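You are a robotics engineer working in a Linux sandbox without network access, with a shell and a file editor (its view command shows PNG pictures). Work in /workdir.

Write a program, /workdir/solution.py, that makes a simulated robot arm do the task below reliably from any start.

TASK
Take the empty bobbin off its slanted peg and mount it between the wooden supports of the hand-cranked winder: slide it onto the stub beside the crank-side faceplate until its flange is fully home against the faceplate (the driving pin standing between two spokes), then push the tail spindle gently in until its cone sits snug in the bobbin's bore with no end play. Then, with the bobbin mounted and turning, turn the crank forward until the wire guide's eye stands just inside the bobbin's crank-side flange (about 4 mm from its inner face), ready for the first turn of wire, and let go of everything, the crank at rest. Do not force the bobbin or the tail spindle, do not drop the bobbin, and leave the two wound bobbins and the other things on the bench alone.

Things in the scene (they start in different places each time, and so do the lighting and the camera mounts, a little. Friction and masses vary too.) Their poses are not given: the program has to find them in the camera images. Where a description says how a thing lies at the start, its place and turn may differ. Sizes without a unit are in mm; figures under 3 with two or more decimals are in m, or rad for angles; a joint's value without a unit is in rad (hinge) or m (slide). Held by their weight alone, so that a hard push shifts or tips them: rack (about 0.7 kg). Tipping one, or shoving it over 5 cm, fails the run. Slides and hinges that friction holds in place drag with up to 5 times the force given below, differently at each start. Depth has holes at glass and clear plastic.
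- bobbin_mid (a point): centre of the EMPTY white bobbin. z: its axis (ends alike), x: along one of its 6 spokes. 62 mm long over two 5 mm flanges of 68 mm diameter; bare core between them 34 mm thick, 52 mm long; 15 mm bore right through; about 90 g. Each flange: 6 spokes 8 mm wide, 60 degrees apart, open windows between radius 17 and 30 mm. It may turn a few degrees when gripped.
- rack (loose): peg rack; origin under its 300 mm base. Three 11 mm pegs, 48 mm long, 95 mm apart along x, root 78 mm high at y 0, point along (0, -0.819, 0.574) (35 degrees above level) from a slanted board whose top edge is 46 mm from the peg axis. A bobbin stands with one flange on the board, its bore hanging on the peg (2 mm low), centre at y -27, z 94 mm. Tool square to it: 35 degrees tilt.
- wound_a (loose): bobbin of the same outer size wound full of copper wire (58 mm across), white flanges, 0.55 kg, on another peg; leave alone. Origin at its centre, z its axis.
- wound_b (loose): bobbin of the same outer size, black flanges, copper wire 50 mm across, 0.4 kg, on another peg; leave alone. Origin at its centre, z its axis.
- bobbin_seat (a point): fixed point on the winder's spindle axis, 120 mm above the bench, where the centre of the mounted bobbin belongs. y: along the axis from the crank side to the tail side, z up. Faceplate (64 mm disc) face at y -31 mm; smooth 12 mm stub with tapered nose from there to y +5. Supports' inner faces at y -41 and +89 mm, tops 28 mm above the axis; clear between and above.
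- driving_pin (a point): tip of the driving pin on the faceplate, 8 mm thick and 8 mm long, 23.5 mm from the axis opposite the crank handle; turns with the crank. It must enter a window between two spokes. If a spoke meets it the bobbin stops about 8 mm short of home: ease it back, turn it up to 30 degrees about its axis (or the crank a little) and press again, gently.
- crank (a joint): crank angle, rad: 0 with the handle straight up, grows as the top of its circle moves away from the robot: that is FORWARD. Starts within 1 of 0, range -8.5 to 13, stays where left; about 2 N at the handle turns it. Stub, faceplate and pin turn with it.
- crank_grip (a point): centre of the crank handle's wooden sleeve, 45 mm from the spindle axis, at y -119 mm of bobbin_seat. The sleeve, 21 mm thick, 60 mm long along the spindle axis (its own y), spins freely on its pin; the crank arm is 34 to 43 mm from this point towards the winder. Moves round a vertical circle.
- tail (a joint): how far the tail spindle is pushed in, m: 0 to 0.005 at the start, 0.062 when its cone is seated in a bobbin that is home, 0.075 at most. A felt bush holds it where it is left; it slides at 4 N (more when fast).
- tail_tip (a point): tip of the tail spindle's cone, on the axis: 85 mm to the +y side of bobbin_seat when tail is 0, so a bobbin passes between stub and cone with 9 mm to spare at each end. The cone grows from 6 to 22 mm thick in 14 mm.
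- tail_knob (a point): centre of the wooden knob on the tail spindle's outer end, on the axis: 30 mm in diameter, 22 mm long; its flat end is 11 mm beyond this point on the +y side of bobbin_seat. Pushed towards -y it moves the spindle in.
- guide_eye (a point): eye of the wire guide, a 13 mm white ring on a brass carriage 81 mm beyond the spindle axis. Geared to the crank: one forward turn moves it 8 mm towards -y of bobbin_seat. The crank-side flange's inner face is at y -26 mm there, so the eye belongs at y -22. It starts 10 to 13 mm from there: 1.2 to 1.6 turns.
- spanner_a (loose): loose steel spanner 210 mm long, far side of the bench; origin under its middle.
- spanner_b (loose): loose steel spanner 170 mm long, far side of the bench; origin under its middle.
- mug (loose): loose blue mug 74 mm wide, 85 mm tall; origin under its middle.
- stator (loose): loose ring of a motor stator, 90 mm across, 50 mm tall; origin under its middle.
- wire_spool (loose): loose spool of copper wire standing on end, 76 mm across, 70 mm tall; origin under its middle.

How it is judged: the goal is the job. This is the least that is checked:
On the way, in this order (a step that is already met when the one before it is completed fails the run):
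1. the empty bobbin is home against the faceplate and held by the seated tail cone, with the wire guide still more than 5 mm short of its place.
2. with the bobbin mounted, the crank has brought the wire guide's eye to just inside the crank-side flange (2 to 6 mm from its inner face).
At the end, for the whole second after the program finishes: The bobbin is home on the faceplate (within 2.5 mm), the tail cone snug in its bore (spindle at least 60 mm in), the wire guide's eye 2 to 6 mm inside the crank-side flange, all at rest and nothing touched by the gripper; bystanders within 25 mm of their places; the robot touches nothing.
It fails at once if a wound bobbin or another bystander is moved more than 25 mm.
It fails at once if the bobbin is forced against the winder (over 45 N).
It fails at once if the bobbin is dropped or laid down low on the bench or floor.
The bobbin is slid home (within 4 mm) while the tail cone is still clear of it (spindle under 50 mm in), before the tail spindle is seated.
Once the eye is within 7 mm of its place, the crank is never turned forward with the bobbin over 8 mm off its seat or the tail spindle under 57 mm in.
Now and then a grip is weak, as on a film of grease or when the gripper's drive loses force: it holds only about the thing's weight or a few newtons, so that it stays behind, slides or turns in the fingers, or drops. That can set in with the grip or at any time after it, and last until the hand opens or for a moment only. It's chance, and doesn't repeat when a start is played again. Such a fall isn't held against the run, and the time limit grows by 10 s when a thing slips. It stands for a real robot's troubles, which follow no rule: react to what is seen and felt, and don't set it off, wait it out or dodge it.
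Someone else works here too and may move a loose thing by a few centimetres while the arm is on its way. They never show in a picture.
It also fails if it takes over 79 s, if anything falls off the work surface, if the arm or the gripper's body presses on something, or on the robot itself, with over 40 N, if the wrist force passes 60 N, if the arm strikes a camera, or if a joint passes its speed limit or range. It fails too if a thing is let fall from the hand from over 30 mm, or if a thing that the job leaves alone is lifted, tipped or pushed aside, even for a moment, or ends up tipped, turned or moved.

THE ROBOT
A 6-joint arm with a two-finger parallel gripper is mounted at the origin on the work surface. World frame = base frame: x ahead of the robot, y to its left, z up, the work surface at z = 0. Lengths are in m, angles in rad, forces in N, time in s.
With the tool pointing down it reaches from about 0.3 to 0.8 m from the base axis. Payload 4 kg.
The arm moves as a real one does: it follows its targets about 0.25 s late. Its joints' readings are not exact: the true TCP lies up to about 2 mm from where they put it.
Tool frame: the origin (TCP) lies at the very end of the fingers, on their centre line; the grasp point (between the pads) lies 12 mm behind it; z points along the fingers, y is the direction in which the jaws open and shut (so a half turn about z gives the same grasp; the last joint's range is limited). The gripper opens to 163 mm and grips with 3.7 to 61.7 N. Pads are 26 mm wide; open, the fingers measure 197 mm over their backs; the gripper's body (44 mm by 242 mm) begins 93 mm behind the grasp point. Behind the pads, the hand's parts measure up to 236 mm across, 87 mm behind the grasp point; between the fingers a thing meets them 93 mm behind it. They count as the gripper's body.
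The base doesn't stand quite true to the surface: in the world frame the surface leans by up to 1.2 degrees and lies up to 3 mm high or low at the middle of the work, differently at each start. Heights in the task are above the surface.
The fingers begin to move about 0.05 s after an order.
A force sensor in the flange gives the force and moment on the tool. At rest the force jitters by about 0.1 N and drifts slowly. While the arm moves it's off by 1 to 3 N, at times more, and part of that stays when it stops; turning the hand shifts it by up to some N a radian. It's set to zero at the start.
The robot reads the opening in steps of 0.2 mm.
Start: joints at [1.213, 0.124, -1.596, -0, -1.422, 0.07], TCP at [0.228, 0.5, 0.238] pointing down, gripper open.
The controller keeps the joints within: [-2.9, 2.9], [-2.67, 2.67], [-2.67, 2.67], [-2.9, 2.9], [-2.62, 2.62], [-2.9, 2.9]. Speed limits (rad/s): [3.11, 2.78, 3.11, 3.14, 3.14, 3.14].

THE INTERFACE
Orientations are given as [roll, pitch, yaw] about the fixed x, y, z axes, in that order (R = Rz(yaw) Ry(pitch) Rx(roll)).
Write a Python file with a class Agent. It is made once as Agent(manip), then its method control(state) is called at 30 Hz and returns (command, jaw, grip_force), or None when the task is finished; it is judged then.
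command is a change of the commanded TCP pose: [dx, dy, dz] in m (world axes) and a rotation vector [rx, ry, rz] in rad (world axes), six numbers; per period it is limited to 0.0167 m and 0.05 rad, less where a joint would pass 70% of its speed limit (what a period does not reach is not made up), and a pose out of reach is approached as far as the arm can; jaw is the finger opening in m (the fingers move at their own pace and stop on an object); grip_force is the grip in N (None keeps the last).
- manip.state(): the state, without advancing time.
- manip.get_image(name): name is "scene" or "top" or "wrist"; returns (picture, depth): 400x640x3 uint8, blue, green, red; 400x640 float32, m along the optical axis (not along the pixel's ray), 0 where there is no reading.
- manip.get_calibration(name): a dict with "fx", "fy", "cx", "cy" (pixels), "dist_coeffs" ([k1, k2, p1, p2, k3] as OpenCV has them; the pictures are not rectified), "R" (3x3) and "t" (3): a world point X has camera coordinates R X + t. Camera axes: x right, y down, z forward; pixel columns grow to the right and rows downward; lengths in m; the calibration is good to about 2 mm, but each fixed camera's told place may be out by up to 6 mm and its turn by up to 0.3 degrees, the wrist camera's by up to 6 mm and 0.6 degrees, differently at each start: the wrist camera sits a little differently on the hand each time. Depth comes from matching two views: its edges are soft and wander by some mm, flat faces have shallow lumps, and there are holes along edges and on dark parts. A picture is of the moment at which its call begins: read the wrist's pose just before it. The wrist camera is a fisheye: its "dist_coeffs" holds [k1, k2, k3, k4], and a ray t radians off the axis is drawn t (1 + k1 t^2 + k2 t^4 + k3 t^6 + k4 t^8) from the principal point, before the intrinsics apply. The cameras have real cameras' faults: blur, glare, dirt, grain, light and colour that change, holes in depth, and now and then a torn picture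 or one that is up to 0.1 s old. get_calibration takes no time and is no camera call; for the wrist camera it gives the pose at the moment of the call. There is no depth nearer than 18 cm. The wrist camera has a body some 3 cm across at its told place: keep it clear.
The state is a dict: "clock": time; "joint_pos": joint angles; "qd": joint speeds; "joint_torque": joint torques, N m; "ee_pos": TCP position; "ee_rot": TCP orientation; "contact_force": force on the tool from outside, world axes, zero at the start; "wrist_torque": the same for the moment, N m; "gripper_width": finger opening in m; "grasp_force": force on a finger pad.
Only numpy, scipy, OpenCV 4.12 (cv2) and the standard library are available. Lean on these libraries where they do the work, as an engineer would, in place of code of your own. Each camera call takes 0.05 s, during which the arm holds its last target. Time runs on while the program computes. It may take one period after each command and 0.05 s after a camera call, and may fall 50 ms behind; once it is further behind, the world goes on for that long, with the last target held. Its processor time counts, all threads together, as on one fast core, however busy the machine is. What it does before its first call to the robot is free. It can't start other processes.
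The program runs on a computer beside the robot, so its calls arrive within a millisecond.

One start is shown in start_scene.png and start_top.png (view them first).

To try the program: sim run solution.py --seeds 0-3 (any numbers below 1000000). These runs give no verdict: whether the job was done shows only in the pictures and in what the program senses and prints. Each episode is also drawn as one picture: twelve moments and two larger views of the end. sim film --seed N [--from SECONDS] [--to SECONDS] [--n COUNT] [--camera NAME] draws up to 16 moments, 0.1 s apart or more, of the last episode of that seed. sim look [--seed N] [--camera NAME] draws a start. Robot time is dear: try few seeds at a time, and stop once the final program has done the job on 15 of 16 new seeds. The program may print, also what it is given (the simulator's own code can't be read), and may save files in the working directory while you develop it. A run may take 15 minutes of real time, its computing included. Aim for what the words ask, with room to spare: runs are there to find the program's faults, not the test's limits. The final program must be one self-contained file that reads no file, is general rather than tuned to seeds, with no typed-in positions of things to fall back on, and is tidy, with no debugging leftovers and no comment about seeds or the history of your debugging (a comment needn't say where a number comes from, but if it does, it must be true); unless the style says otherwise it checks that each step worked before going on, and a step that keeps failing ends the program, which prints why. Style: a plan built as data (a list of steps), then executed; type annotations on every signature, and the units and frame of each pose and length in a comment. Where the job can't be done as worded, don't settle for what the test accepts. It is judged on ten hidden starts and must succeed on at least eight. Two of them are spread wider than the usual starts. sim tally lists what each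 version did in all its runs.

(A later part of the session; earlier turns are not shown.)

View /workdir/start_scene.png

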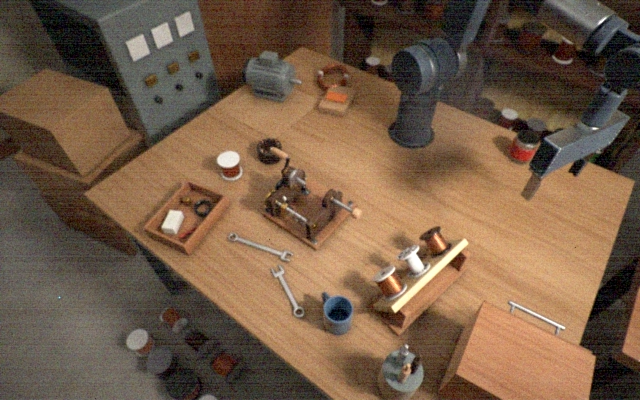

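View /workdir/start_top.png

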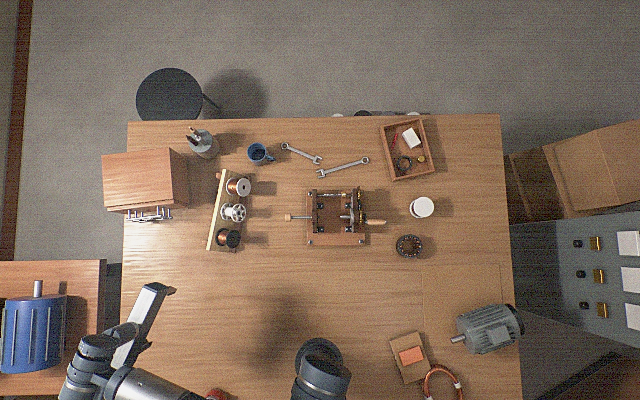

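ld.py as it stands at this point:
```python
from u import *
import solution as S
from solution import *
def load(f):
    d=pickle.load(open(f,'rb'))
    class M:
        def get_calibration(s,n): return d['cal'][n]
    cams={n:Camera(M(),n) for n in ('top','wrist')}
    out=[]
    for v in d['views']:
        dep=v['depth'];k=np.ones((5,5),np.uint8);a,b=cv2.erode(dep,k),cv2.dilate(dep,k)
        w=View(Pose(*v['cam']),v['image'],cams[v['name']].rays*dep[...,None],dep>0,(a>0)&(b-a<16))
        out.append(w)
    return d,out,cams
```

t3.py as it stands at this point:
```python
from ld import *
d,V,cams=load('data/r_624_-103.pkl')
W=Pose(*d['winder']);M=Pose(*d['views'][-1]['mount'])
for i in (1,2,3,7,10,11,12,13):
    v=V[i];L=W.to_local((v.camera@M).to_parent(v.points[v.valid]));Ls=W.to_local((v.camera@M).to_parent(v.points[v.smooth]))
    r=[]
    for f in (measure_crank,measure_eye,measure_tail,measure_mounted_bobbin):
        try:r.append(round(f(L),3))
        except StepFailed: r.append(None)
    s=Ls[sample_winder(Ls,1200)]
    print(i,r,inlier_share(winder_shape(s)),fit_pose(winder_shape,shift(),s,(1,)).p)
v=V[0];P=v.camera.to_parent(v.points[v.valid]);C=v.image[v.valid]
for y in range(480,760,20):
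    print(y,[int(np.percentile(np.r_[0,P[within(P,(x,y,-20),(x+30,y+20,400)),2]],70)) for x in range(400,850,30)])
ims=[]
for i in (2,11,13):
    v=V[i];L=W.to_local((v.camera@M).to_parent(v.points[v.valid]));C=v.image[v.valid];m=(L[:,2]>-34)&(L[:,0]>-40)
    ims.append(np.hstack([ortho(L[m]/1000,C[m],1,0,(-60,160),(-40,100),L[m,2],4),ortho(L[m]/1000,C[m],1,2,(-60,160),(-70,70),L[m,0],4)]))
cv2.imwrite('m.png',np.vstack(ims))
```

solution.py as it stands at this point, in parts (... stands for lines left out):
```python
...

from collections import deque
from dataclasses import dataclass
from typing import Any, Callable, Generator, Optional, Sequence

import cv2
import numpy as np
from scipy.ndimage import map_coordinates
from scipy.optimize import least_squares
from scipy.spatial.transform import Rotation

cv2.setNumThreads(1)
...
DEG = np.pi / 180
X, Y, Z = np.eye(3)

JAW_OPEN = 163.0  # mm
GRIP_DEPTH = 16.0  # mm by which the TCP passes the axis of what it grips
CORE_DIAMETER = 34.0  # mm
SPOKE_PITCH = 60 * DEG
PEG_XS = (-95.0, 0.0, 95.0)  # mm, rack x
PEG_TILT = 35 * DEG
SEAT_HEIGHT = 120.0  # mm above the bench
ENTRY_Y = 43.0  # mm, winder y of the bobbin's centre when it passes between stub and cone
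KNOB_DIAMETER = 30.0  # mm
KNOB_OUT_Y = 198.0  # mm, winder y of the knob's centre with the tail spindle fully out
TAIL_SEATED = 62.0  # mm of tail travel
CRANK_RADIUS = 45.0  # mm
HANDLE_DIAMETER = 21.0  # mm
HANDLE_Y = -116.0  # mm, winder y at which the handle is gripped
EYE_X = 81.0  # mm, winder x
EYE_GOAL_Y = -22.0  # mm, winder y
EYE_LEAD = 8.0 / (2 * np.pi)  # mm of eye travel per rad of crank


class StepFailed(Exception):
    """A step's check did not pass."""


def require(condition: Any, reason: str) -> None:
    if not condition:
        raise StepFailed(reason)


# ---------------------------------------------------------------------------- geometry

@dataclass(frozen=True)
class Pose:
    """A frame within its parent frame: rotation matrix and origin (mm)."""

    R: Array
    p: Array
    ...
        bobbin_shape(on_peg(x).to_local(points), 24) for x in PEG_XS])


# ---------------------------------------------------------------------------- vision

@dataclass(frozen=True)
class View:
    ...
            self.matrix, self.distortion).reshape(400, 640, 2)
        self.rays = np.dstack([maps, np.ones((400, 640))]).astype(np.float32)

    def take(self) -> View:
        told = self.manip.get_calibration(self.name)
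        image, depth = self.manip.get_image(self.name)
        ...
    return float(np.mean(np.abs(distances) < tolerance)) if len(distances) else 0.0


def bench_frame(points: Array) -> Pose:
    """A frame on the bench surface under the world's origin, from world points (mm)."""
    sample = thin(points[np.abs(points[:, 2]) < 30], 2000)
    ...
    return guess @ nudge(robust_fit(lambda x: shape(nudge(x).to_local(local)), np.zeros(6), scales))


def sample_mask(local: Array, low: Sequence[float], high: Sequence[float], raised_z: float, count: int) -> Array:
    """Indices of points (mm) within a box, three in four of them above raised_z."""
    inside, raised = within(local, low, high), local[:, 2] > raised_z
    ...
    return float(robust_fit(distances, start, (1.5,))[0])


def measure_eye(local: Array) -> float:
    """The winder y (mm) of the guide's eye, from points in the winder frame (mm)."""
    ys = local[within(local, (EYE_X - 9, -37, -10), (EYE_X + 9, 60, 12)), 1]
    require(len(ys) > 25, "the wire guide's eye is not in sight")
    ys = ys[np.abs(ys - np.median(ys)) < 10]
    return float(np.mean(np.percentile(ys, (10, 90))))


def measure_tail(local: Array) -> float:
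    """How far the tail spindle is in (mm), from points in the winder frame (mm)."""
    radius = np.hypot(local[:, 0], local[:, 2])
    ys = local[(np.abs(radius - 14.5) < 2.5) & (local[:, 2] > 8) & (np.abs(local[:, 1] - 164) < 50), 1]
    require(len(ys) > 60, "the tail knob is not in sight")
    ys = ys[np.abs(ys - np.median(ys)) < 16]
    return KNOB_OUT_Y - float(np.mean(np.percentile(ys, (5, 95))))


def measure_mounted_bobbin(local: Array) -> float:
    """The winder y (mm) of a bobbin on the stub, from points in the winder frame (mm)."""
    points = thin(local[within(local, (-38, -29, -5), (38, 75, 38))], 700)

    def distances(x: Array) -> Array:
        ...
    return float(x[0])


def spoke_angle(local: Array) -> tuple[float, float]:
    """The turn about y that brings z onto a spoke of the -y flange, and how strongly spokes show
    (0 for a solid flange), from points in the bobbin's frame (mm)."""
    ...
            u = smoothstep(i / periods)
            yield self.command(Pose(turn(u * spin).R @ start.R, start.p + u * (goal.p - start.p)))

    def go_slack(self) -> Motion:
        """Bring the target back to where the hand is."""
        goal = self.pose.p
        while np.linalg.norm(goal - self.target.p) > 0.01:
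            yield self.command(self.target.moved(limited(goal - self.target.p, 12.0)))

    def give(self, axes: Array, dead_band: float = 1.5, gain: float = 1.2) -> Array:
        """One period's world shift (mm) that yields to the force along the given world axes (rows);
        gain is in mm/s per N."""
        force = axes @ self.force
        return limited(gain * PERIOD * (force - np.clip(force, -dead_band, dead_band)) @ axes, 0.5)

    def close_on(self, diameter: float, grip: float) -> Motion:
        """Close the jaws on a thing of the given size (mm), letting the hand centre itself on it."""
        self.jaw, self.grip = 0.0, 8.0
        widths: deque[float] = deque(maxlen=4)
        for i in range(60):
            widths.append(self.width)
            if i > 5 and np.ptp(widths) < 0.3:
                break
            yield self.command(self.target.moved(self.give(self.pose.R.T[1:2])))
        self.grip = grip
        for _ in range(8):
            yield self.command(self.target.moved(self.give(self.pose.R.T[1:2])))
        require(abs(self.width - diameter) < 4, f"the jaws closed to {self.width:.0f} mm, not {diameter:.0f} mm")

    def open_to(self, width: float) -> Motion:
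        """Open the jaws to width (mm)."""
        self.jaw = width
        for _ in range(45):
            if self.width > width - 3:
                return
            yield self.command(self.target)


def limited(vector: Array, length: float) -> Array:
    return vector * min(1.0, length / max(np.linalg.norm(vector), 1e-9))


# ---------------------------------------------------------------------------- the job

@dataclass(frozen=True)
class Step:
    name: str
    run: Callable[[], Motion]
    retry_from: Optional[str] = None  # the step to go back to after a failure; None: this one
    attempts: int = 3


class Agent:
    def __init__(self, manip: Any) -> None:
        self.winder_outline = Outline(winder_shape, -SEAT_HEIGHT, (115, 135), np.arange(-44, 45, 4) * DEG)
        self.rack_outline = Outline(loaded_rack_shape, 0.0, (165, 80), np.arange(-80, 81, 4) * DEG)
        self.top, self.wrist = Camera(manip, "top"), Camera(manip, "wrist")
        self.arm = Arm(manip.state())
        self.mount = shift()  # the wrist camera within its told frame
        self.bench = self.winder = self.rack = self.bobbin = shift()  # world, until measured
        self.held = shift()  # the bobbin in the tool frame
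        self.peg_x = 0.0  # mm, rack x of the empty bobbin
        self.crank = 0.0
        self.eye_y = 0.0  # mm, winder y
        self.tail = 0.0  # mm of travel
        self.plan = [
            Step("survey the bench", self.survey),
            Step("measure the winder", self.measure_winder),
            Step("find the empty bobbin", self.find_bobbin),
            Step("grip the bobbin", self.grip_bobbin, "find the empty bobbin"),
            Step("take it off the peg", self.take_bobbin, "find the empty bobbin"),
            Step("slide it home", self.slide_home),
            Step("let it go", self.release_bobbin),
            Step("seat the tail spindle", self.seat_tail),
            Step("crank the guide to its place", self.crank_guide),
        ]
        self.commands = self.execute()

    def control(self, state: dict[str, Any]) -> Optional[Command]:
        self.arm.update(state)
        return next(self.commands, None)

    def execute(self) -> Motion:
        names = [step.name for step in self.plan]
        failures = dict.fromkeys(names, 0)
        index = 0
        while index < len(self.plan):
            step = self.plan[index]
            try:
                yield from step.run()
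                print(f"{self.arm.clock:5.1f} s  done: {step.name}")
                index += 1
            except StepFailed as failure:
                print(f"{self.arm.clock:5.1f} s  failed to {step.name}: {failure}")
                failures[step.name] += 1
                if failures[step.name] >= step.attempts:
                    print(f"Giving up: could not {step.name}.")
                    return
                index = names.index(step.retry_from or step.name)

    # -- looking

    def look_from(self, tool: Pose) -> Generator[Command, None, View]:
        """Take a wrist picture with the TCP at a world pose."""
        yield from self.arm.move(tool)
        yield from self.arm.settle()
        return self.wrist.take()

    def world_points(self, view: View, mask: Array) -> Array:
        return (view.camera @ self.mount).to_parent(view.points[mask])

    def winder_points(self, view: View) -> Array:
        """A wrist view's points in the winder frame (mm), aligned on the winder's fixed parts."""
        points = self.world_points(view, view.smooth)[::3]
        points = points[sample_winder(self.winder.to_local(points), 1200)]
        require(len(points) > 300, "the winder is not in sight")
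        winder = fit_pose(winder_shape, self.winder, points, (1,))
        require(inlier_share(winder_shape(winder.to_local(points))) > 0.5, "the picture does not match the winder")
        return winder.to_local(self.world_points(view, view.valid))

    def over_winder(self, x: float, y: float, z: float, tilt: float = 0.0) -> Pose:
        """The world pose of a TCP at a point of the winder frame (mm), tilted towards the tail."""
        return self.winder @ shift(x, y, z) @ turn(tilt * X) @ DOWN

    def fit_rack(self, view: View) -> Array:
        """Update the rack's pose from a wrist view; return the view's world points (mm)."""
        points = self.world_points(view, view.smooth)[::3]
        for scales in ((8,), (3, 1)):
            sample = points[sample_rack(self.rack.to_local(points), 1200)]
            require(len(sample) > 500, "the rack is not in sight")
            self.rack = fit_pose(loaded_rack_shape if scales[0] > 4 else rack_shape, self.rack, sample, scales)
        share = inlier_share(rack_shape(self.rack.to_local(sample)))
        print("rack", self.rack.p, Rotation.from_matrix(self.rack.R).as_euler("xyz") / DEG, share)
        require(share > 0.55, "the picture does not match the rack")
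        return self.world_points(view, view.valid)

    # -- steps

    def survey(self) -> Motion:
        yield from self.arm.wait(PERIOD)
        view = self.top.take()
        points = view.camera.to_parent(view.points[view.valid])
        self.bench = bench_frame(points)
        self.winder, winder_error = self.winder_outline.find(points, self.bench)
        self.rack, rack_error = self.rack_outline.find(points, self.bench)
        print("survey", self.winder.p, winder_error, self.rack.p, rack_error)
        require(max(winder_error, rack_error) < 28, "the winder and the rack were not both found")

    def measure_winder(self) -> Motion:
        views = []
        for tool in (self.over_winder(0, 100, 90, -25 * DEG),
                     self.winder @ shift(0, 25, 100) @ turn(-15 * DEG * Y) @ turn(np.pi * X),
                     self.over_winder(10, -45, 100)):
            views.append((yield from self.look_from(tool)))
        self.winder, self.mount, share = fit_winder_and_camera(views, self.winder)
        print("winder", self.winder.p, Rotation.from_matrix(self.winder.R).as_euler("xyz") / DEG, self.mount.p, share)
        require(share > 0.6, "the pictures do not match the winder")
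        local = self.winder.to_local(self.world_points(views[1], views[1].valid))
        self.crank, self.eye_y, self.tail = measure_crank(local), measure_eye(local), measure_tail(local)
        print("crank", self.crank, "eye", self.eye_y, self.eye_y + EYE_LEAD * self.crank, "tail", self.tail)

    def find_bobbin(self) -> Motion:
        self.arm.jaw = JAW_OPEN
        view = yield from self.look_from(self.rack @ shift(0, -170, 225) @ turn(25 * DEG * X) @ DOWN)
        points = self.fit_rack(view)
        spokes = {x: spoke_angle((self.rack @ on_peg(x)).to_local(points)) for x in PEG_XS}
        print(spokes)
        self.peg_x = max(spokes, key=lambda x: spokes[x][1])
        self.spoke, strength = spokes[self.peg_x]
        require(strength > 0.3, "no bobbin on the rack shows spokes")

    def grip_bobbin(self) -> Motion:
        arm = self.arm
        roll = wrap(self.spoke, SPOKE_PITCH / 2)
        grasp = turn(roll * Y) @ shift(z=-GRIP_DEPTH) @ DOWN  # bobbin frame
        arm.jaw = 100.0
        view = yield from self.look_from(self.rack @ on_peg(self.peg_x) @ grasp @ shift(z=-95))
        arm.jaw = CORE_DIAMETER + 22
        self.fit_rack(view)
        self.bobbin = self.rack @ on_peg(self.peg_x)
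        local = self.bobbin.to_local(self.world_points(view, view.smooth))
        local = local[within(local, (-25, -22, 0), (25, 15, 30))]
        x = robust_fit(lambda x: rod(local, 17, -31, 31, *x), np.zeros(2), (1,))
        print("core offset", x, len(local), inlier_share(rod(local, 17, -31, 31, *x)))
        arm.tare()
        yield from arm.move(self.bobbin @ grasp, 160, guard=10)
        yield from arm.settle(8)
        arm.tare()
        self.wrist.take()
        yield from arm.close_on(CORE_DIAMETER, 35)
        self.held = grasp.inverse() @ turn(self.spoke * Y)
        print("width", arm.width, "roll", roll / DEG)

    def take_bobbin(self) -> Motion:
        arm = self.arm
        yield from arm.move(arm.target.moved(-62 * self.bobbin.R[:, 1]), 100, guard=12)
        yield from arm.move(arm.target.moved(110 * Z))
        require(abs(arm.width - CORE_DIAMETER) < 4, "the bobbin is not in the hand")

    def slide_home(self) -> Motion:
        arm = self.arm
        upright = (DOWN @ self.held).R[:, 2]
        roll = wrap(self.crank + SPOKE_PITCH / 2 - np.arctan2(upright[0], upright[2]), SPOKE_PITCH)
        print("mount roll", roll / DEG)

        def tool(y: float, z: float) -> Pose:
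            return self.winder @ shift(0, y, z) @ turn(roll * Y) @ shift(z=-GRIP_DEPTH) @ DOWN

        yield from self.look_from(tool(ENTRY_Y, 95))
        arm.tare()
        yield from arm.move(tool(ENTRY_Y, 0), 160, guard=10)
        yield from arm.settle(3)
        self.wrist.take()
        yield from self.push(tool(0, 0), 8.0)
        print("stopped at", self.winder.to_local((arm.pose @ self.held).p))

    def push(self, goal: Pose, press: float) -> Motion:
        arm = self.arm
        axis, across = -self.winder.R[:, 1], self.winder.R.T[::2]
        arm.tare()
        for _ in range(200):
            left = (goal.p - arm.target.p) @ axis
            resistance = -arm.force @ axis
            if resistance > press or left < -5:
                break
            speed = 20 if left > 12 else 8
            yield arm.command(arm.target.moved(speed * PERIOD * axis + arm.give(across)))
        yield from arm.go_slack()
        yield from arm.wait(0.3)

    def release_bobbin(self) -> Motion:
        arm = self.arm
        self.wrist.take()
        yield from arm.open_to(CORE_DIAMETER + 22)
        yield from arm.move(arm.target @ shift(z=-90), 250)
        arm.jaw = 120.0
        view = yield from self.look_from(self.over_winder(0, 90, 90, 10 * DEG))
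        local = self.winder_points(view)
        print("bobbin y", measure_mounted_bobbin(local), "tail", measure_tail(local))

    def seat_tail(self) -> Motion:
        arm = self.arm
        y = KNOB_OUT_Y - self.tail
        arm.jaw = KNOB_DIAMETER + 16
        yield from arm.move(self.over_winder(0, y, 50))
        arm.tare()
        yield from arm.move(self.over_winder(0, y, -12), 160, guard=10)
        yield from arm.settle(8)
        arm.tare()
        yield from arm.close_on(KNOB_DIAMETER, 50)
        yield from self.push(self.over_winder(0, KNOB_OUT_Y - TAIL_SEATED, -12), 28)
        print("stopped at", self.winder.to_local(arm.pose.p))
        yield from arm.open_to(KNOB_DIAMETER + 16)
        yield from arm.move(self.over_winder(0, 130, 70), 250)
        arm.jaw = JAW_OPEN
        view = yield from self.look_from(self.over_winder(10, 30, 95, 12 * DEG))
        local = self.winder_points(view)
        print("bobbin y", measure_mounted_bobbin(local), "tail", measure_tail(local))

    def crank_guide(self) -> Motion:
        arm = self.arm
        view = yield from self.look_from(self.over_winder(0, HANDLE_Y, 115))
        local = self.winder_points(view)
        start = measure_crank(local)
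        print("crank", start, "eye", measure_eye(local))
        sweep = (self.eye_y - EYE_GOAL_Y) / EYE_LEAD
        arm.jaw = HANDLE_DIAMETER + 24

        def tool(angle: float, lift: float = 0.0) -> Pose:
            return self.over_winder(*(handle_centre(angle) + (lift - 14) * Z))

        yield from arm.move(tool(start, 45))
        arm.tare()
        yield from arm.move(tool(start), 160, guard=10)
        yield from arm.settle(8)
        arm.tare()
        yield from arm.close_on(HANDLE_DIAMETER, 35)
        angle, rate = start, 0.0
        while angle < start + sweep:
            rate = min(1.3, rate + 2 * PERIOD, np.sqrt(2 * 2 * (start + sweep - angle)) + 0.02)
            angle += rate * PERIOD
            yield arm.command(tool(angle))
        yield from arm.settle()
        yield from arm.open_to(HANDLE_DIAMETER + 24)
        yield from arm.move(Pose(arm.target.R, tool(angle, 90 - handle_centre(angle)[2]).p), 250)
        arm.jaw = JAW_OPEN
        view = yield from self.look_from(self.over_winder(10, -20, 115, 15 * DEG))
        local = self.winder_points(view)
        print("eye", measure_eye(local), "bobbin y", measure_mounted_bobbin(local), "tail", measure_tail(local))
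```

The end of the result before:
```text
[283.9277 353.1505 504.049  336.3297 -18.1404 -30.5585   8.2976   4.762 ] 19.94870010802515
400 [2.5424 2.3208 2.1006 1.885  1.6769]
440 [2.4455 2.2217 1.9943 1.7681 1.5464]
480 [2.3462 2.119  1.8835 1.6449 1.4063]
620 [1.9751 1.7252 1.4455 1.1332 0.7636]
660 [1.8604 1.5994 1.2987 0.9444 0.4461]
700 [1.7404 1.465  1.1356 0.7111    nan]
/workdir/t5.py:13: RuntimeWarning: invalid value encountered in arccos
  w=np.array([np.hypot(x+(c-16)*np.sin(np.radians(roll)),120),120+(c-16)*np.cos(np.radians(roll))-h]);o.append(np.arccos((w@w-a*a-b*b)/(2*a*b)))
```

```bash
cd /workdir; cat > edit.py <<'E'
s=open('solution.py').read()
def rep(a,b):
    global s
    assert s.count(a)==1,a
    s=s.replace(a,b)
def between(a,b,new):
    global s
    i=s.index(a);j=s.index(b,i) if b else len(s)
    s=s[:i]+new+s[j:]
rep("from scipy.ndimage import map_coordinates\nfrom scipy.optimize import least_squares\n","from scipy.optimize import least_squares, minimize\n")
rep("from typing import","from itertools import product\nfrom typing import")
between("JAW_OPEN =","def require",'''JAW_OPEN = 163.0  # mm
JAW_AT_CORE = 56.0  # mm, while passing either side of the bobbin's core
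GRIP_DEPTH = 16.0  # mm by which the TCP passes the axis of what it grips
CORE_DIAMETER = 34.0  # mm
FLANGE_RADIUS = 34.0  # mm
SPOKE_PITCH = 60 * DEG
PEG_XS = (-95.0, 0.0, 95.0)  # mm, rack x
PEG_TILT = 35 * DEG
PEG_DRAW = 54.0  # mm along the peg that take a bobbin off it
SEAT_HEIGHT = 120.0  # mm above the bench
TRAVEL_Z = 95.0  # mm, winder z at which the TCP and a held bobbin pass over everything
ENTRY_Y = 43.0  # mm, winder y of the bobbin's centre when it passes between stub and cone
HOME_TOLERANCE = 3.0  # mm, winder y up to which a measured bobbin counts as home
KNOB_DIAMETER = 30.0  # mm
KNOB_SEATED_Y = 137.5  # mm, winder y of the knob's centre with the cone seated
TAIL_MAX_DRAG = 22.0  # N
CRANK_RADIUS = 45.0  # mm
HANDLE_DIAMETER = 21.0  # mm
HANDLE_Y = -116.0  # mm, winder y at which the handle is gripped
EYE_X = 81.0  # mm, winder x
EYE_GOAL_Y = -22.0  # mm, winder y
EYE_TOLERANCE = 1.0  # mm
EYE_LEAD = 8.0 / (2 * np.pi)  # mm of eye travel per rad of crank


class StepFailed(Exception):
    """A step's check did not pass."""


class BobbinLost(StepFailed):
    """The bobbin is neither in the hand nor home, and has to be fetched again."""


''')
rep('''# ---------------------------------------------------------------------------- vision
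''','''def hand_shape(points: Array) -> Array:
    """The hand in the tool frame, open to JAW_AT_CORE, with a safety margin round each part."""
    half = np.column_stack([points[:, 0], np.abs(points[:, 1]), points[:, 2]])
    return np.minimum.reduce([
        box(half, (-13, JAW_AT_CORE / 2, -105), (13, JAW_AT_CORE / 2 + 17, 0)) - 2,  # fingers
        box(half, (-22, -1, -165), (22, 121, -99)) - 6,  # body
        box(half, (0, -20, -190), (81, 20, -159)) - 14,  # camera and its bracket
        rod(points[:, [0, 2, 1]], 50, -400, -165) - 10,  # wrist
    ])


# ---------------------------------------------------------------------------- vision
''')
between("    def take(self)","        told =",'''    def rectified(self, image: Array) -> Array:
        """A fisheye picture as a pinhole camera with the same matrix would see it."""
        return cv2.fisheye.undistortImage(image, self.matrix, self.distortion, Knew=self.matrix)

    def take(self) -> View:
''')
rep('''def bench_frame(''','''def whiteness(image: Array) -> Array:
    """Per pixel, a logarithmic measure that is high on white plastic and low on wood and shadow."""
    return np.log(image.astype(np.float32) + 25) @ np.float32([1.8, 2, -3])


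def bench_frame(''')
rep('''def sample_mask(''','''def best_planar_shift(shape: Shape, guess: Pose, points: Array) -> Pose:
    """The pose within 60 mm and 16 degrees of a guess, on the bench, that meets the most world points (mm)."""
    steps = np.arange(-60, 61, 12)
    trials = [shift(x, y) @ turn(yaw * DEG * Z) for x, y, yaw in product(steps, steps, (-16, -8, 0, 8, 16))]
    local = guess.to_local(thin(points, 200))
    distances = shape(np.vstack([trial.to_local(local) for trial in trials])).reshape(len(trials), -1)
    return guess @ trials[int(np.minimum(np.abs(distances), 10).sum(axis=1).argmin())]


def sample_mask(''')
between("def measure_eye","def measure_mounted",'''def measure_eye(local: Array) -> float:
    """The winder y (mm) of the guide's eye, from points in the winder frame (mm) that were seen
    square to the spindle, so that blurred depth does not smear them along y."""
    ys = local[within(local, (EYE_X - 9, -37, -24), (EYE_X + 12, 60, 12)), 1]
    require(len(ys) > 25, "the wire guide's eye is not in sight")
    ys = ys[np.abs(ys - np.median(ys)) < 10]
    return float(np.mean(np.percentile(ys, (10, 25, 75, 90))))


def measure_knob(local: Array) -> float:
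    """The winder y (mm) of the tail knob's centre, from points in the winder frame (mm) that
    include the knob's inner face."""
    radius = np.hypot(local[:, 0], local[:, 2])
    ys = local[(radius > 8.5) & (radius < 13) & (local[:, 2] > -3) & (np.abs(local[:, 1] - 155) < 42), 1]
    require(len(ys) > 15, "the tail knob is not in sight")
    near = np.abs(ys - ys[:, None]) < 1.5
    return float(np.median(ys[near[near.sum(axis=1).argmax()]])) + 11


''')
between("def measure_mounted","def spoke_angle",'''def measure_mounted_bobbin(local: Array) -> Optional[Pose]:
    """A bobbin on the stub, or None; its pose and the points (mm) are in the winder frame."""
    points = thin(local[within(local, (-38, -29, -5), (38, 75, 38))], 700)

    def pose(x: Array) -> Pose:
        return shift(y=x[0], z=x[1]) @ turn(x[2] / 1000 * X)

    def distances(x: Array) -> Array:
        return bobbin_shape(pose(x).to_local(points))

    if (np.abs(np.hypot(points[:, 0], points[:, 2]) - CORE_DIAMETER / 2) < 5).sum() < 200:
        return None
    start = max((np.array([y, -2.0, 0]) for y in range(0, 36, 2)), key=lambda x: inlier_share(distances(x)))
    x = robust_fit(distances, start, (1.5,))
    return pose(x) if inlier_share(distances(x)) > 0.6 else None


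def fit_loose_bobbin(points: Array) -> tuple[Pose, float]:
    """The world pose of a bobbin lying any way, from its world points (mm) as seen from above;
    also the share of them that fit."""
    points = thin(points, 400)
    centre = np.append(np.median(points[:, :2], axis=0), np.percentile(points[:, 2], 97) - FLANGE_RADIUS)
    attitudes = [turn(yaw * Z) @ turn(tilt * X)
                 for yaw, tilt in product(np.arange(0, 180, 20) * DEG, np.array([0, -35, 35, 90]) * DEG)]
    guesses = [a.moved(centre + (x, y, 0)) for a, x, y in product(attitudes, (-10, 0, 10), (-10, 0, 10))]
    guesses.sort(key=lambda g: np.minimum(np.abs(bobbin_shape(g.to_local(points[::3]))), 10).sum())
    fits = [fit_pose(bobbin_shape, guess, points, (4, 1)) for guess in guesses[:4]]
    return max(((f, inlier_share(bobbin_shape(f.to_local(points)))) for f in fits), key=lambda f: f[1])


def rim_contrast(trials: Array, tool: Pose, matrix: Array, gradient: Array) -> Array:
    """How well the flanges' outlines lie on edges of a rectified wrist picture. Each trial is a
    bobbin between the pads: tool x and z of its centre (mm) and its turn about tool y (degrees).
    tool is the tool's pose in the camera frame."""
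    around = np.linspace(0, 2 * np.pi, 32, endpoint=False)
    axial = np.array([-31, -26, 26, 31.0])[:, None]
    radial = FLANGE_RADIUS * np.cos(around)
    x, z, tilt = trials.T[:, :, None, None]
    cos, sin = np.cos(tilt * DEG), np.sin(tilt * DEG)
    rims = np.stack(np.broadcast_arrays(x + axial * cos + radial * sin, FLANGE_RADIUS * np.sin(around),
                                        z - axial * sin + radial * cos), axis=-1)
    projected = (tool.to_parent(rims.reshape(-1, 3)) @ matrix.T).reshape(rims.shape)
    pixels = (projected[..., 0] + 1j * projected[..., 1]) / projected[..., 2]

    def dot(a: Array, b: Array) -> Array:
        return (a * b.conj()).real

    normals = 1j * (np.roll(pixels, 1, axis=2) - np.roll(pixels, -1, axis=2))
    normals *= np.sign(dot(normals, pixels - pixels.mean(axis=2, keepdims=True))) / (np.abs(normals) + 1e-9)
    on_outline = dot(normals, pixels - pixels[:, [1, 0, 3, 2]]) > 0
    flat = pixels.reshape(len(trials), -1)
    slopes = cv2.remap(gradient, flat.real.astype(np.float32), flat.imag.astype(np.float32), cv2.INTER_LINEAR)
    slopes = slopes.view(np.complex64).reshape(pixels.shape)
    return -2 * (dot(slopes, normals) * on_outline).mean(axis=(1, 2))


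def measure_held_bobbin(image: Array, tool: Pose, matrix: Array) -> tuple[Array, float]:
    """The trial (see rim_contrast) that best matches a rectified wrist picture, and its contrast.
    The held bobbin is too near for depth."""
    white = whiteness(image)

    def gradient(sigma: float) -> Array:
        soft = cv2.GaussianBlur(white, (0, 0), sigma)
        slopes = np.dstack([cv2.Sobel(soft, -1, 1, 0), cv2.Sobel(soft, -1, 0, 1)]) * np.float32(sigma / 8)
        return slopes / (np.linalg.norm(slopes, axis=2, keepdims=True) + np.float32(0.1))

    trials = np.array(list(product(np.arange(-14, 14.1, 1.75), range(-28, 5, 4), range(-24, 25, 4))), float)
    order = np.argsort(-rim_contrast(trials, tool, matrix, gradient(3.5)))
    sharp = gradient(1.3)
    fits = [minimize(lambda t: -rim_contrast(t[None], tool, matrix, sharp)[0], start, method="Nelder-Mead",
                     options={"initial_simplex": start + np.eye(4, 3) * (1, 2, 2), "xatol": 0.1, "fatol": 1e-3})
            for start in trials[order[:4]]]
    best = min(fits, key=lambda fit: fit.fun)
    return best.x, -float(best.fun)


''')
between("    def go_slack",None,'''    def go_slack(self) -> Motion:
        """Bring the target back to where the hand is."""
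        goal = self.pose.p
        while np.linalg.norm(goal - self.target.p) > 0.01:
            yield self.command(self.target.moved(limited(goal - self.target.p, 12.0)))

    def reach(self, goal: Pose) -> Motion:
        """Go gently to a world pose among other things and come to rest there."""
        self.tare()
        yield from self.move(goal, 160, guard=10)
        yield from self.settle(6)
        require(np.linalg.norm(self.pose.p - goal.p) < 4, "the hand did not get where it was sent")
        self.tare()

    def back_out(self, height: float) -> Motion:
        """Withdraw along the fingers until the TCP is at a world height (mm)."""
        if self.target.p[2] < height - 5:
            rise_per_mm = max(-self.target.R[2, 2], 0.5)
            yield from self.move(self.target @ shift(z=(self.target.p[2] - height) / rise_per_mm), 300)

    def give(self, axes: Array, dead_band: float = 2.0) -> Array:
        """One period's world shift (mm) that yields to the force along the given world axes (rows)."""
        force = axes @ self.force
        return limited(0.5 * PERIOD * (force - np.clip(force, -dead_band, dead_band)) @ axes, 0.3)

    def close_on(self, diameter: float, grip: float) -> Motion:
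        """Close the jaws on a thing of the given size (mm), letting the hand centre itself on it."""
        self.jaw, self.grip = 0.0, 8.0
        widths: deque[float] = deque(maxlen=4)
        for i in range(60):
            widths.append(self.width)
            if i > 5 and np.ptp(widths) < 0.3:
                break
            yield self.command(self.target.moved(self.give(self.pose.R.T[1:2])))
        self.grip = grip
        yield from self.go_slack()
        yield from self.wait(0.2)
        require(self.holds(diameter), f"the jaws closed to {self.width:.0f} mm, not {diameter:.0f} mm")

    def holds(self, diameter: float) -> bool:
        return self.jaw == 0 and abs(self.width - diameter) < 4

    def open_to(self, width: float) -> Motion:
        """Set the jaws to width (mm) and wait until they are at least about that wide."""
        self.jaw = width
        for _ in range(45):
            if self.width > width - 3:
                return
            yield self.command(self.target)

    def push(self, frame: Pose, travel: float, speed: float, max_drag: float = 0.0) -> Generator[Command, None, bool]:
        """Push along -y of a world frame at speed (mm/s), yielding sideways, towards a stop expected
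        after travel (mm). Return whether a stop was felt above the drag, which is at most max_drag."""
        axis, start = -frame.R[:, 1], self.pose.p
        drags: list[float] = []
        felt = False
        for _ in range(round(10 / PERIOD)):
            gone, resistance = (self.pose.p - start) @ axis, -self.force @ axis
            drag = min(np.median(drags[-20:]), max_drag) if len(drags) > 8 else max_drag
            felt = resistance > drag + 6
            if felt or gone > travel + 4:
                break
            if gone > 2 and (self.pose.p - self.poses[0].p) @ axis > 0.3:
                drags.append(resistance)
            pace = speed if gone < travel - 0.3 * speed - 9 else 8.0
            yield self.command(self.target.moved(pace * PERIOD * axis + self.give(frame.R.T[::2])))
        print("push", gone, travel, resistance, drag, felt)
        yield from self.go_slack()
        yield from self.wait(0.2)
        return felt


def limited(vector: Array, length: float) -> Array:
    return vector * min(1.0, length / max(np.linalg.norm(vector), 1e-9))


# ---------------------------------------------------------------------------- the job

@dataclass(frozen=True)
class Step:
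    name: str
    run: Callable[[], Motion]
    retry_from: Optional[str] = None  # the step to go back to after a failure; None: this one
    attempts: int = 4


FIND = "find the empty bobbin"
CARRY = "carry the bobbin to the winder"
SEAT = "seat the tail spindle"

# Offsets (mm, winder x and z) at which the bore is offered to the stub, one per try.
STUB_SEARCH = ((0, 0), (0, 3), (0, -3), (3, 0), (-3, 0))
# Turns of the bobbin away from the expected window, one per meeting with the driving pin.
PIN_SEARCH = tuple(angle * DEG for angle in (0, 20, -20, 10, 30, -10))


class Agent:
    def __init__(self, manip: Any) -> None:
        self.winder_outline = Outline(winder_shape, -SEAT_HEIGHT, (115, 135), np.arange(-44, 45, 4) * DEG)
        self.rack_outline = Outline(loaded_rack_shape, 0.0, (165, 80), np.arange(-80, 81, 4) * DEG)
        self.top, self.wrist = Camera(manip, "top"), Camera(manip, "wrist")
        self.arm = Arm(manip.state())
        self.start = self.arm.pose  # TCP, world
        self.first_view: Optional[View] = None  # from the top camera
        self.surroundings = np.empty((0, 3))  # mm, world: what stands on the bench besides the rack
        self.mount = shift()  # the wrist camera within its told frame
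        self.bench = self.winder = self.rack = self.bobbin = shift()  # world, once measured
        self.peg_x: Optional[float] = None  # mm, rack x of the bobbin's peg; None: not on a peg
        self.held = shift()  # the bobbin in the tool frame
        self.crank = 0.0
        self.knob_y = 0.0  # mm, winder y
        self.stub_misses = self.pin_misses = 0
        self.plan = [
            Step("survey the bench", self.survey),
            Step("measure the winder", self.measure_winder, "survey the bench"),
            Step(FIND, self.find_bobbin),
            Step("grip the bobbin", self.grip_bobbin, FIND),
            Step("lift the bobbin out", self.lift_bobbin),
            Step(CARRY, self.carry_bobbin),
            Step("slide the bobbin home", self.slide_home, CARRY, attempts=len(STUB_SEARCH)),
            Step("let go of the bobbin", self.release_bobbin),
            Step(SEAT, self.seat_tail),
            Step("crank the guide to its place", self.crank_guide),
            Step("confirm the set-up", self.confirm, SEAT),
        ]
        self.commands = self.execute()

    def control(self, state: dict[str, Any]) -> Optional[Command]:
        self.arm.update(state)
        return next(self.commands, None)

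    def execute(self) -> Motion:
        names = [step.name for step in self.plan]
        failures = dict.fromkeys(names, 0)
        index = 0
        while index < len(self.plan):
            step = self.plan[index]
            try:
                yield from step.run()
                print(f"{self.arm.clock:5.1f} s  done: {step.name}")
                index += 1
            except StepFailed as failure:
                print(f"{self.arm.clock:5.1f} s  failed to {step.name}: {failure}")
                failures[step.name] += 1
                if failures[step.name] >= step.attempts:
                    print(f"Giving up: could not {step.name}: {failure}")
                    return
                index = names.index(FIND if isinstance(failure, BobbinLost) else step.retry_from or step.name)

    # -- shared moves and measurements

    def over_winder(self, x: float, y: float, z: float, tilt: float = 0.0) -> Pose:
        """The world pose of a TCP at a point of the winder frame (mm), pointing down and by tilt to the tail."""
        return self.winder @ shift(x, y, z) @ turn(tilt * X) @ DOWN

    def let_go(self, width: float) -> Motion:
        """Open the jaws to width (mm), if they are shut, and rise clear of the winder and the rack."""
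        if self.arm.jaw == 0:
            yield from self.arm.open_to(width)
        yield from self.arm.back_out(self.winder.p[2] + 75)

    def look_from(self, tool: Pose, jaw: float = JAW_OPEN) -> Generator[Command, None, View]:
        """Take a wrist picture with the TCP at a world pose and the jaws at a width (mm)."""
        self.arm.jaw = jaw
        yield from self.arm.move(tool)
        yield from self.arm.settle()
        return self.wrist.take()

    def world_points(self, view: View, mask: Array) -> Array:
        return (view.camera @ self.mount).to_parent(view.points[mask])

    def look_at_winder(self, y: float, tilt: float) -> Generator[Command, None, Array]:
        """The points (mm, winder frame) seen with the TCP above the spindle at winder y (mm)."""
        view = yield from self.look_from(self.over_winder(15, y, 105, tilt))
        local = self.winder.to_local(self.world_points(view, view.valid))
        share = inlier_share(winder_shape(local[::5][sample_winder(local[::5], 1000)]))
        require(share > 0.35, "the picture does not match the winder")
        return local

    def fit_rack(self, view: View) -> None:
        """Update the rack's pose from a wrist view; it may have been moved since the last one."""
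        points = self.world_points(view, view.smooth)[::3]
        points = points[~within(self.winder.to_local(points), (-110, -160, -112), (115, 135, 70))]
        raised = points[within(self.rack.to_local(points), (-220, -140, 28), (220, 140, 150))]
        require(len(raised) > 300, "the rack is not in sight")
        rack = best_planar_shift(loaded_rack_shape, self.rack, raised)
        for shape, scales in ((loaded_rack_shape, (5,)), (rack_shape, (1.5,))):
            sample = points[sample_rack(rack.to_local(points), 1200)]
            rack = fit_pose(shape, rack, sample, scales)
        share = inlier_share(rack_shape(rack.to_local(sample)))
        print("rack", rack.p, Rotation.from_matrix(rack.R).as_euler("xyz") / DEG, share)
        require(share > 0.55, "the picture does not match the rack")
        self.rack = rack

    def check_held(self) -> None:
        """Make sure that the bobbin is still in the hand, and follow it if it has slipped."""
        if not self.arm.holds(CORE_DIAMETER):
            raise BobbinLost(f"the jaws are at {self.arm.width:.0f} mm")
        view = self.wrist.take()
        tool = (view.camera @ self.mount).inverse() @ self.arm.pose
        (x, z, tilt), contrast = measure_held_bobbin(self.wrist.rectified(view.image), tool, self.wrist.matrix)
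        axis = self.held.R[:, 1]
        change = np.array([x, 0, z]) - self.held.p
        turned = tilt * DEG - np.arctan2(-axis[2], axis[0])
        print("held", np.array([x, z, tilt]), contrast, change, turned / DEG)
        if contrast > 0.2 and (abs(change[0]) > 2 or abs(change[2]) > 3.5 or abs(turned) > 3 * DEG):
            print(f"The bobbin has slipped by {np.linalg.norm(change):.0f} mm and {turned / DEG:.0f} degrees.")
            self.held = Pose(turn(turned * Y).R @ self.held.R, self.held.p + change)

    def tool_for(self, y: float, z: float = 0.0) -> Pose:
        """The TCP's world pose that puts the held bobbin at winder y and z (mm), along the spindle and
        with a window towards the driving pin. Of the six such turns it takes the easiest to reach."""
        along_spindle = DOWN @ self.held
        spoke = np.arctan2(along_spindle.R[0, 2], along_spindle.R[2, 2])
        easiest = spoke + np.clip(540 - np.linalg.norm(self.winder.p[:2]), -100, 100) * 0.1 * DEG
        wanted = self.crank + SPOKE_PITCH / 2 + PIN_SEARCH[self.pin_misses % len(PIN_SEARCH)]
        dx, dz = STUB_SEARCH[self.stub_misses % len(STUB_SEARCH)]
        roll = easiest + wrap(wanted - easiest, SPOKE_PITCH)
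        return self.winder @ shift(dx, y, z + dz) @ turn(roll * Y) @ self.held.inverse()

    def held_in_winder(self) -> Array:
        """The held bobbin's centre (mm, winder frame)."""
        return self.winder.to_local((self.arm.pose @ self.held).p)

    def choose_grasp(self, obstacles: Array) -> Pose:
        """A TCP pose (world) on the bobbin's core that keeps the hand clear of world points (mm)."""
        axis = self.bobbin.R[:, 1]
        require(abs(axis[2]) < 0.8, "the bobbin stands on end, where its core cannot be gripped")
        across = np.cross(axis, Z) / np.linalg.norm(np.cross(axis, Z))
        upright = Pose(np.column_stack([across, axis, np.cross(across, axis)]), self.bobbin.p)
        if self.peg_x is None:
            if (axis @ self.winder.R[:, 1]) < 0.3 * axis @ self.winder.R[:, 0] * -1:
                upright = upright @ turn(np.pi * Z)
            rolls, leans = np.array([0, 15, -15, 30, -30, 45, -45]) * DEG, (0, 10, -10)
        else:
            # Pads square to a spoke or a window meet the core without turning it.
            spoke = upright.R.T @ self.bobbin.R[:, 2]
            rolls, leans = (wrap(np.arctan2(spoke[0], spoke[2]), SPOKE_PITCH / 2), 0.0), (0, 6, 12, 17)
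        obstacles = obstacles[np.linalg.norm(obstacles - self.bobbin.p, axis=1) < 400]
        obstacles = thin(obstacles[bobbin_shape(self.bobbin.to_local(obstacles)) > 8], 8000)
        options = []
        for roll, lean in product(rolls, leans):
            grasp = upright @ turn(roll * Y) @ turn(lean * DEG * X) @ shift(z=-GRIP_DEPTH) @ DOWN
            clearance = np.sort(hand_shape(grasp.to_local(obstacles)))[3]
            print("grasp", roll / DEG, lean, clearance)
            if clearance > 0:
                return grasp
            options.append((clearance, grasp))
        clearance, grasp = max(options, key=lambda option: option[0])
        require(clearance > -8, "there is no room for the hand round the bobbin")
        return grasp

    # -- steps

    def survey(self) -> Motion:
        """Find the winder and the rack roughly, from the top camera."""
        yield from self.arm.move(self.start)
        if self.first_view is not None:
            yield from self.arm.settle()
        view = self.first_view = self.top.take()
        points = view.camera.to_parent(view.points[view.valid])
        self.bench = bench_frame(points)
        self.winder, winder_error = self.winder_outline.find(points, self.bench)
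        self.rack, rack_error = self.rack_outline.find(points, self.bench)
        print("survey", self.winder.p, winder_error, self.rack.p, rack_error)
        require(max(winder_error, rack_error) < 32, "the winder and the rack were not both found")
        standing = within(self.bench.to_local(points), (150, -800, 30), (1000, 800, 220))
        on_rack = within(self.rack.to_local(points), (-175, -100, 0), (175, 95, 220))
        self.surroundings = points[standing & ~on_rack]

    def measure_winder(self) -> Motion:
        """Fit the winder and the wrist camera's mount together, and read the crank's angle."""
        views = []
        for tool in (self.over_winder(0, 100, 90, -25 * DEG),
                     self.winder @ shift(-25, 25, TRAVEL_Z) @ turn(-12 * DEG * Y) @ turn(np.pi * X),
                     self.over_winder(0, -75, TRAVEL_Z)):
            views.append((yield from self.look_from(tool)))
        self.winder, self.mount, share = fit_winder_and_camera(views, self.winder)
        print("winder", self.winder.p, Rotation.from_matrix(self.winder.R).as_euler("xyz") / DEG, self.mount.p, share)
        require(share > 0.6, "the pictures do not match the winder")
        self.crank = measure_crank(self.winder.to_local(np.vstack([self.world_points(v, v.valid) for v in views[1:]])))
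        print("crank", self.crank)

    def find_bobbin(self) -> Motion:
        """Find the bobbin on its peg by its spokes, or wherever it has slipped to."""
        yield from self.let_go(JAW_AT_CORE)
        view = yield from self.look_from(self.rack @ shift(0, -170, 225) @ turn(25 * DEG * X) @ DOWN)
        self.fit_rack(view)
        points = self.world_points(view, view.valid)
        spokes = {x: spoke_angle((self.rack @ on_peg(x)).to_local(points)) for x in PEG_XS}
        print(spokes)
        self.peg_x = max(spokes, key=lambda x: spokes[x][1])
        angle, strength = spokes[self.peg_x]
        if strength > 0.4:
            self.bobbin = self.rack @ on_peg(self.peg_x) @ turn(angle * Y)
        else:
            self.peg_x = None
            yield from self.find_loose_bobbin()

    def find_loose_bobbin(self) -> Motion:
        """Look from the top for something white that was not there at first, then look closely."""
        yield from self.arm.move(Pose(self.over_winder(0, 0, 0).R, np.array([300.0, self.winder.p[1] + 250, 260.0])))
        yield from self.arm.settle(60)
        view = self.top.take()
        points = view.camera.to_parent(view.points)
        gain = cv2.GaussianBlur(whiteness(view.image), (0, 0), 1.5) - cv2.dilate(
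            cv2.GaussianBlur(whiteness(self.first_view.image), (0, 0), 1.5), np.ones((3, 3), np.uint8))
        raised = view.valid & within(self.bench.to_local(points), (200, -700, 15), (1000, 700, 170))
        for x in PEG_XS:
            raised &= np.linalg.norm(points - (self.rack @ on_peg(x) @ shift(y=-25)).p, axis=2) > 38
        blob = cv2.GaussianBlur(((gain - np.median(gain) > 0.45) & raised).astype(np.float32), (0, 0), 6)
        _, density, _, (col, row) = cv2.minMaxLoc(blob)
        print("blob", density, col, row)
        require(density > 0.1, "the bobbin is neither on the rack nor anywhere in sight")
        window = np.s_[max(row - 8, 0):row + 9, max(col - 8, 0):col + 9]
        spot = np.median(points[window][raised[window]], axis=0)
        above = Pose(self.arm.target.R, np.append(spot[:2], self.winder.p[2] + 80)) @ shift(x=-30)
        self.fit_bobbin((yield from self.look_from(above)), spot)

    def fit_bobbin(self, view: View, spot: Array) -> None:
        """Measure a bobbin that is off its peg, near a world point (mm)."""
        white = whiteness(view.image)
        points = self.world_points(view, view.smooth & (white > np.median(white) + 0.45))
        points = points[np.linalg.norm(points - spot, axis=1) < 70]
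        points = points[winder_shape(self.winder.to_local(points)) > 8]
        require(len(points) > 150, "the bobbin is not where it seemed to be")
        self.bobbin, share = fit_loose_bobbin(points)
        print("loose", self.bobbin.p, self.bobbin.R[:, 1], share)
        require(share > 0.7, "what lies there does not look like the bobbin")

    def grip_bobbin(self) -> Motion:
        """Look once more from just above the grasp, then grip the core between the flanges."""
        arm = self.arm
        obstacles = self.surroundings
        for _ in range(3):
            expected = self.bobbin
            hover = self.choose_grasp(obstacles) @ shift(z=-95)
            yield from arm.back_out(hover.p[2])
            if self.peg_x is None:
                yield from arm.move(hover @ shift(z=min(0.0, hover.p[2] - self.winder.p[2] - 75)))
                view = yield from self.look_from(arm.target, 100)
                self.fit_bobbin(view, expected.p)
            else:
                view = yield from self.look_from(hover, 100)
                on_rack = self.rack.inverse() @ expected
                self.fit_rack(view)
                self.bobbin = self.rack @ on_rack
            if np.linalg.norm(self.bobbin.p - expected.p) < 12:
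                break
        else:
            raise StepFailed("the bobbin keeps moving")
        seen = self.world_points(view, view.smooth)[::4]
        far = np.linalg.norm(obstacles - self.bobbin.p, axis=1) > 110
        grasp = self.choose_grasp(np.vstack([obstacles[far], seen]))
        arm.jaw = JAW_AT_CORE
        yield from arm.move(grasp @ shift(z=-80))
        yield from arm.reach(grasp)
        held = arm.pose.inverse() @ self.bobbin
        yield from arm.close_on(CORE_DIAMETER, 35)
        if held.R[0, 1] < 0:
            held = held @ turn(np.pi * Z)
        self.held = Pose(held.R, held.p * (1, 0, 1))  # the pads centre it across the jaws

    def lift_bobbin(self) -> Motion:
        """Draw the bobbin off its peg, if it is on one, and raise it."""
        arm = self.arm
        arm.tare()
        if self.peg_x is not None:
            board = self.rack @ BOARD
            clear = (board @ shift(self.peg_x, -31 - PEG_DRAW)).p
            yield from arm.move(arm.target.moved(1.5 * board.R[:, 2]))
            yield from arm.move(Pose(arm.target.R, clear - arm.target.R @ self.held.p), 90, guard=14)
            self.peg_x = None
        yield from arm.move(arm.target.moved((self.winder.p[2] + TRAVEL_Z - arm.target.p[2]) * Z), 250, guard=14)
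        if not arm.holds(CORE_DIAMETER):
            raise BobbinLost(f"the jaws are at {arm.width:.0f} mm")

    def carry_bobbin(self) -> Motion:
        """Bring the bobbin above the gap between stub and cone, check it, and lower it into the gap."""
        arm = self.arm
        if self.held_in_winder()[2] > 60:
            yield from arm.move(self.tool_for(ENTRY_Y, 75))
        yield from arm.settle(30)
        self.check_held()
        yield from arm.move(self.tool_for(ENTRY_Y, self.held_in_winder()[2]))
        yield from arm.settle(15)
        yield from arm.reach(self.tool_for(ENTRY_Y))

    def slide_home(self) -> Motion:
        """Slide the bobbin along the stub to the faceplate, turning it if a spoke meets the pin."""
        arm = self.arm
        self.check_held()
        goal = self.tool_for(ENTRY_Y)
        sag = arm.target.p - arm.pose.p
        yield from arm.move(goal.moved(sag), 60, guard=10)
        for _ in PIN_SEARCH:
            arm.tare()
            yield from arm.push(self.winder, self.held_in_winder()[1], 18)
            self.check_held()
            y = self.held_in_winder()[1]
            print("stopped at", self.held_in_winder())
            if y < HOME_TOLERANCE:
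                return
            if y > 14:
                self.stub_misses += 1
                yield from arm.move(arm.target.moved((ENTRY_Y - y) * self.winder.R[:, 1]), 60)
                raise StepFailed(f"the bobbin stopped {y:.0f} mm short, at the stub")
            print(f"A spoke has met the driving pin {y:.0f} mm short of home; turning the bobbin.")
            self.pin_misses += 1
            yield from arm.move(arm.target.moved((12 - y) * self.winder.R[:, 1]), 60)
            yield from arm.move(self.tool_for(12).moved(sag))
            yield from arm.settle(15)
        raise StepFailed("no turn of the bobbin lets the driving pin in")

    def release_bobbin(self) -> Motion:
        """Leave the bobbin on the stub and check that it is home."""
        yield from self.let_go(2 * FLANGE_RADIUS + 12)
        local = yield from self.look_at_winder(25, 20 * DEG)
        bobbin = measure_mounted_bobbin(local)
        print("bobbin", bobbin and bobbin.p)
        if bobbin is None or bobbin.p[1] > HOME_TOLERANCE + 1:
            raise BobbinLost("the bobbin is not home on the stub")
        self.knob_y = measure_knob(local)
        print("knob", self.knob_y)

    def seat_tail(self) -> Motion:
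        """Grip the knob and push until the cone is felt to seat in the bore."""
        arm = self.arm
        if self.knob_y < KNOB_SEATED_Y + 0.5:
            return
        yield from self.let_go(KNOB_DIAMETER + 16)
        arm.jaw = KNOB_DIAMETER + 16
        yield from arm.move(self.over_winder(0, self.knob_y, 55))
        yield from arm.settle(40)
        yield from arm.reach(self.over_winder(0, self.knob_y, -12))
        yield from arm.close_on(KNOB_DIAMETER, 40)
        felt = yield from arm.push(self.winder, self.knob_y - KNOB_SEATED_Y, 28, TAIL_MAX_DRAG)
        yield from self.let_go(KNOB_DIAMETER + 16)
        self.knob_y = measure_knob((yield from self.look_at_winder(30, 15 * DEG)))
        print("knob", self.knob_y)
        short = self.knob_y - KNOB_SEATED_Y
        require(short < (2.0 if felt else 0.5), f"the spindle is {short:.1f} mm short")

    def crank_guide(self) -> Motion:
        """Turn the crank by as much as the eye's place asks for."""
        arm = self.arm
        yield from self.let_go(HANDLE_DIAMETER + 24)
        local = yield from self.look_at_winder(-80, 0)
        start, eye_y = measure_crank(local), measure_eye(local)
        print("crank", start, "eye", eye_y, eye_y + EYE_LEAD * start)
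        if abs(eye_y - EYE_GOAL_Y) < EYE_TOLERANCE / 2:
            return
        grasp = self.over_winder(*(handle_centre(start) - GRIP_DEPTH * Z))
        arm.jaw = HANDLE_DIAMETER + 24
        yield from arm.move(self.over_winder(*handle_centre(start)[:2], 75))
        yield from arm.settle(40)
        yield from arm.reach(grasp)
        yield from arm.close_on(HANDLE_DIAMETER, 25)
        sweep = (eye_y - EYE_GOAL_Y) / EYE_LEAD
        angle, done, rate = start, 0.0, 0.0
        while done < abs(sweep):
            if not arm.holds(HANDLE_DIAMETER) or np.linalg.norm(arm.force) > 38:
                yield from arm.go_slack()
                raise StepFailed("the handle has slipped in the fingers")
            rate = min(1.4, rate + 2 * PERIOD, 2 * np.sqrt(abs(sweep) - done) + 0.05)  # rad/s
            done += rate * PERIOD
            before, angle = angle, start + np.copysign(done, sweep)
            hand = self.winder.to_local(arm.pose.p) * (1, 0, 1) + GRIP_DEPTH * Z
            constrained = np.array([hand / np.linalg.norm(hand), Y]) @ self.winder.R.T
            step = self.winder.R @ (handle_centre(angle) - handle_centre(before))
            yield arm.command(arm.target.moved(step + 0.4 * arm.give(constrained, 4.0)))
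        yield from arm.settle(10)

    def confirm(self) -> Motion:
        """Let go, stand clear and check the bobbin, the tail spindle and the eye."""
        yield from self.let_go(HANDLE_DIAMETER + 24)
        local = yield from self.look_at_winder(-35, 15 * DEG)
        bobbin, eye_y = measure_mounted_bobbin(local), measure_eye(local)
        self.knob_y = measure_knob(local)
        print("final", bobbin and bobbin.p, self.knob_y, eye_y)
        require(bobbin is not None and bobbin.p[1] < HOME_TOLERANCE, "the bobbin is not home")
        require(self.knob_y < KNOB_SEATED_Y + 2, "the tail spindle is not seated")
        require(abs(eye_y - EYE_GOAL_Y) < EYE_TOLERANCE, f"the eye is at y = {eye_y:.1f} mm")
''')
open('solution.py','w').write(s)
E
python3 edit.py; cat > t3.py <<'E'
from ld import *
import sys,time
d,V,cams=load(sys.argv[1])
W=Pose(*d['winder']);M=Pose(*d['views'][-1]['mount'])
for i,v in enumerate(V):
    if d['views'][i]['name']!='wrist':continue
    L=W.to_local((v.camera@M).to_parent(v.points[v.valid]))
    r=[]
    for f in (measure_crank,measure_eye,measure_knob,lambda l:(lambda b:b.p[1] if b else -99)(measure_mounted_bobbin(l))):
        try:r.append(round(float(f(L)),2))
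        except StepFailed: r.append(None)
    print(i,W.to_local(v.camera.p).round(),r,inlier_share(winder_shape(L[::5][sample_winder(L[::5],1000)])))
    if abs(d['views'][i]['width']-34)<2:
        t=time.time();print(measure_held_bobbin(cams['wrist'].rectified(v.image),(v.camera@M).inverse()@Pose(*d['views'][i]['tool']),cams['wrist'].matrix),time.time()-t)
E
python3 t3.py data/r_624_-103.pkl
```

```text
1 [ -2. 239. 224.] [None, -12.14, 197.35, -99.0] 0.903
2 [ 21.  31. 288.] [-0.08, -10.35, 195.73, -99.0] 0.885
3 [ 13.  26. 277.] [-0.09, -10.74, None, -99.0] 0.884
4 [-15. 159. 294.] [None, None, 199.03, -99.0] 0.897
5 [  5. 501. 144.] [None, None, 198.39, -99.0] 0.859
6 [ -1. 446.  67.] [None, None, None, -99.0] 0.7125256673511293
7 [-13. 110. 254.] [None, -7.45, None, -99.0] 0.83
(array([  0.7215, -13.2528,   0.1118]), 0.3234335681508079) 0.24131155014038086
8 [-12. 109. 159.] [None, -5.27, None, -99.0] 0.601
(array([  0.5935, -13.3217,  -0.1066]), 0.3459808006329004) 0.26638364791870117
9 [-12.  64. 159.] [None, -11.95, None, -99.0] 0.679
(array([  0.4514, -12.4431,  -0.2094]), 0.3338643223472145) 0.29807043075561523
10 [  0. 125. 274.] [None, -8.7, 197.65, 0.28] 0.675
11 [ 10.  59. 280.] [None, -10.07, 140.65, 0.72] 0.623
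12 [  0. -49. 290.] [-0.07, -11.2, None, 1.05] 0.643
13 [ 10.  -1. 301.] [-2.99, -21.75, 139.99, 1.86] 0.693
```

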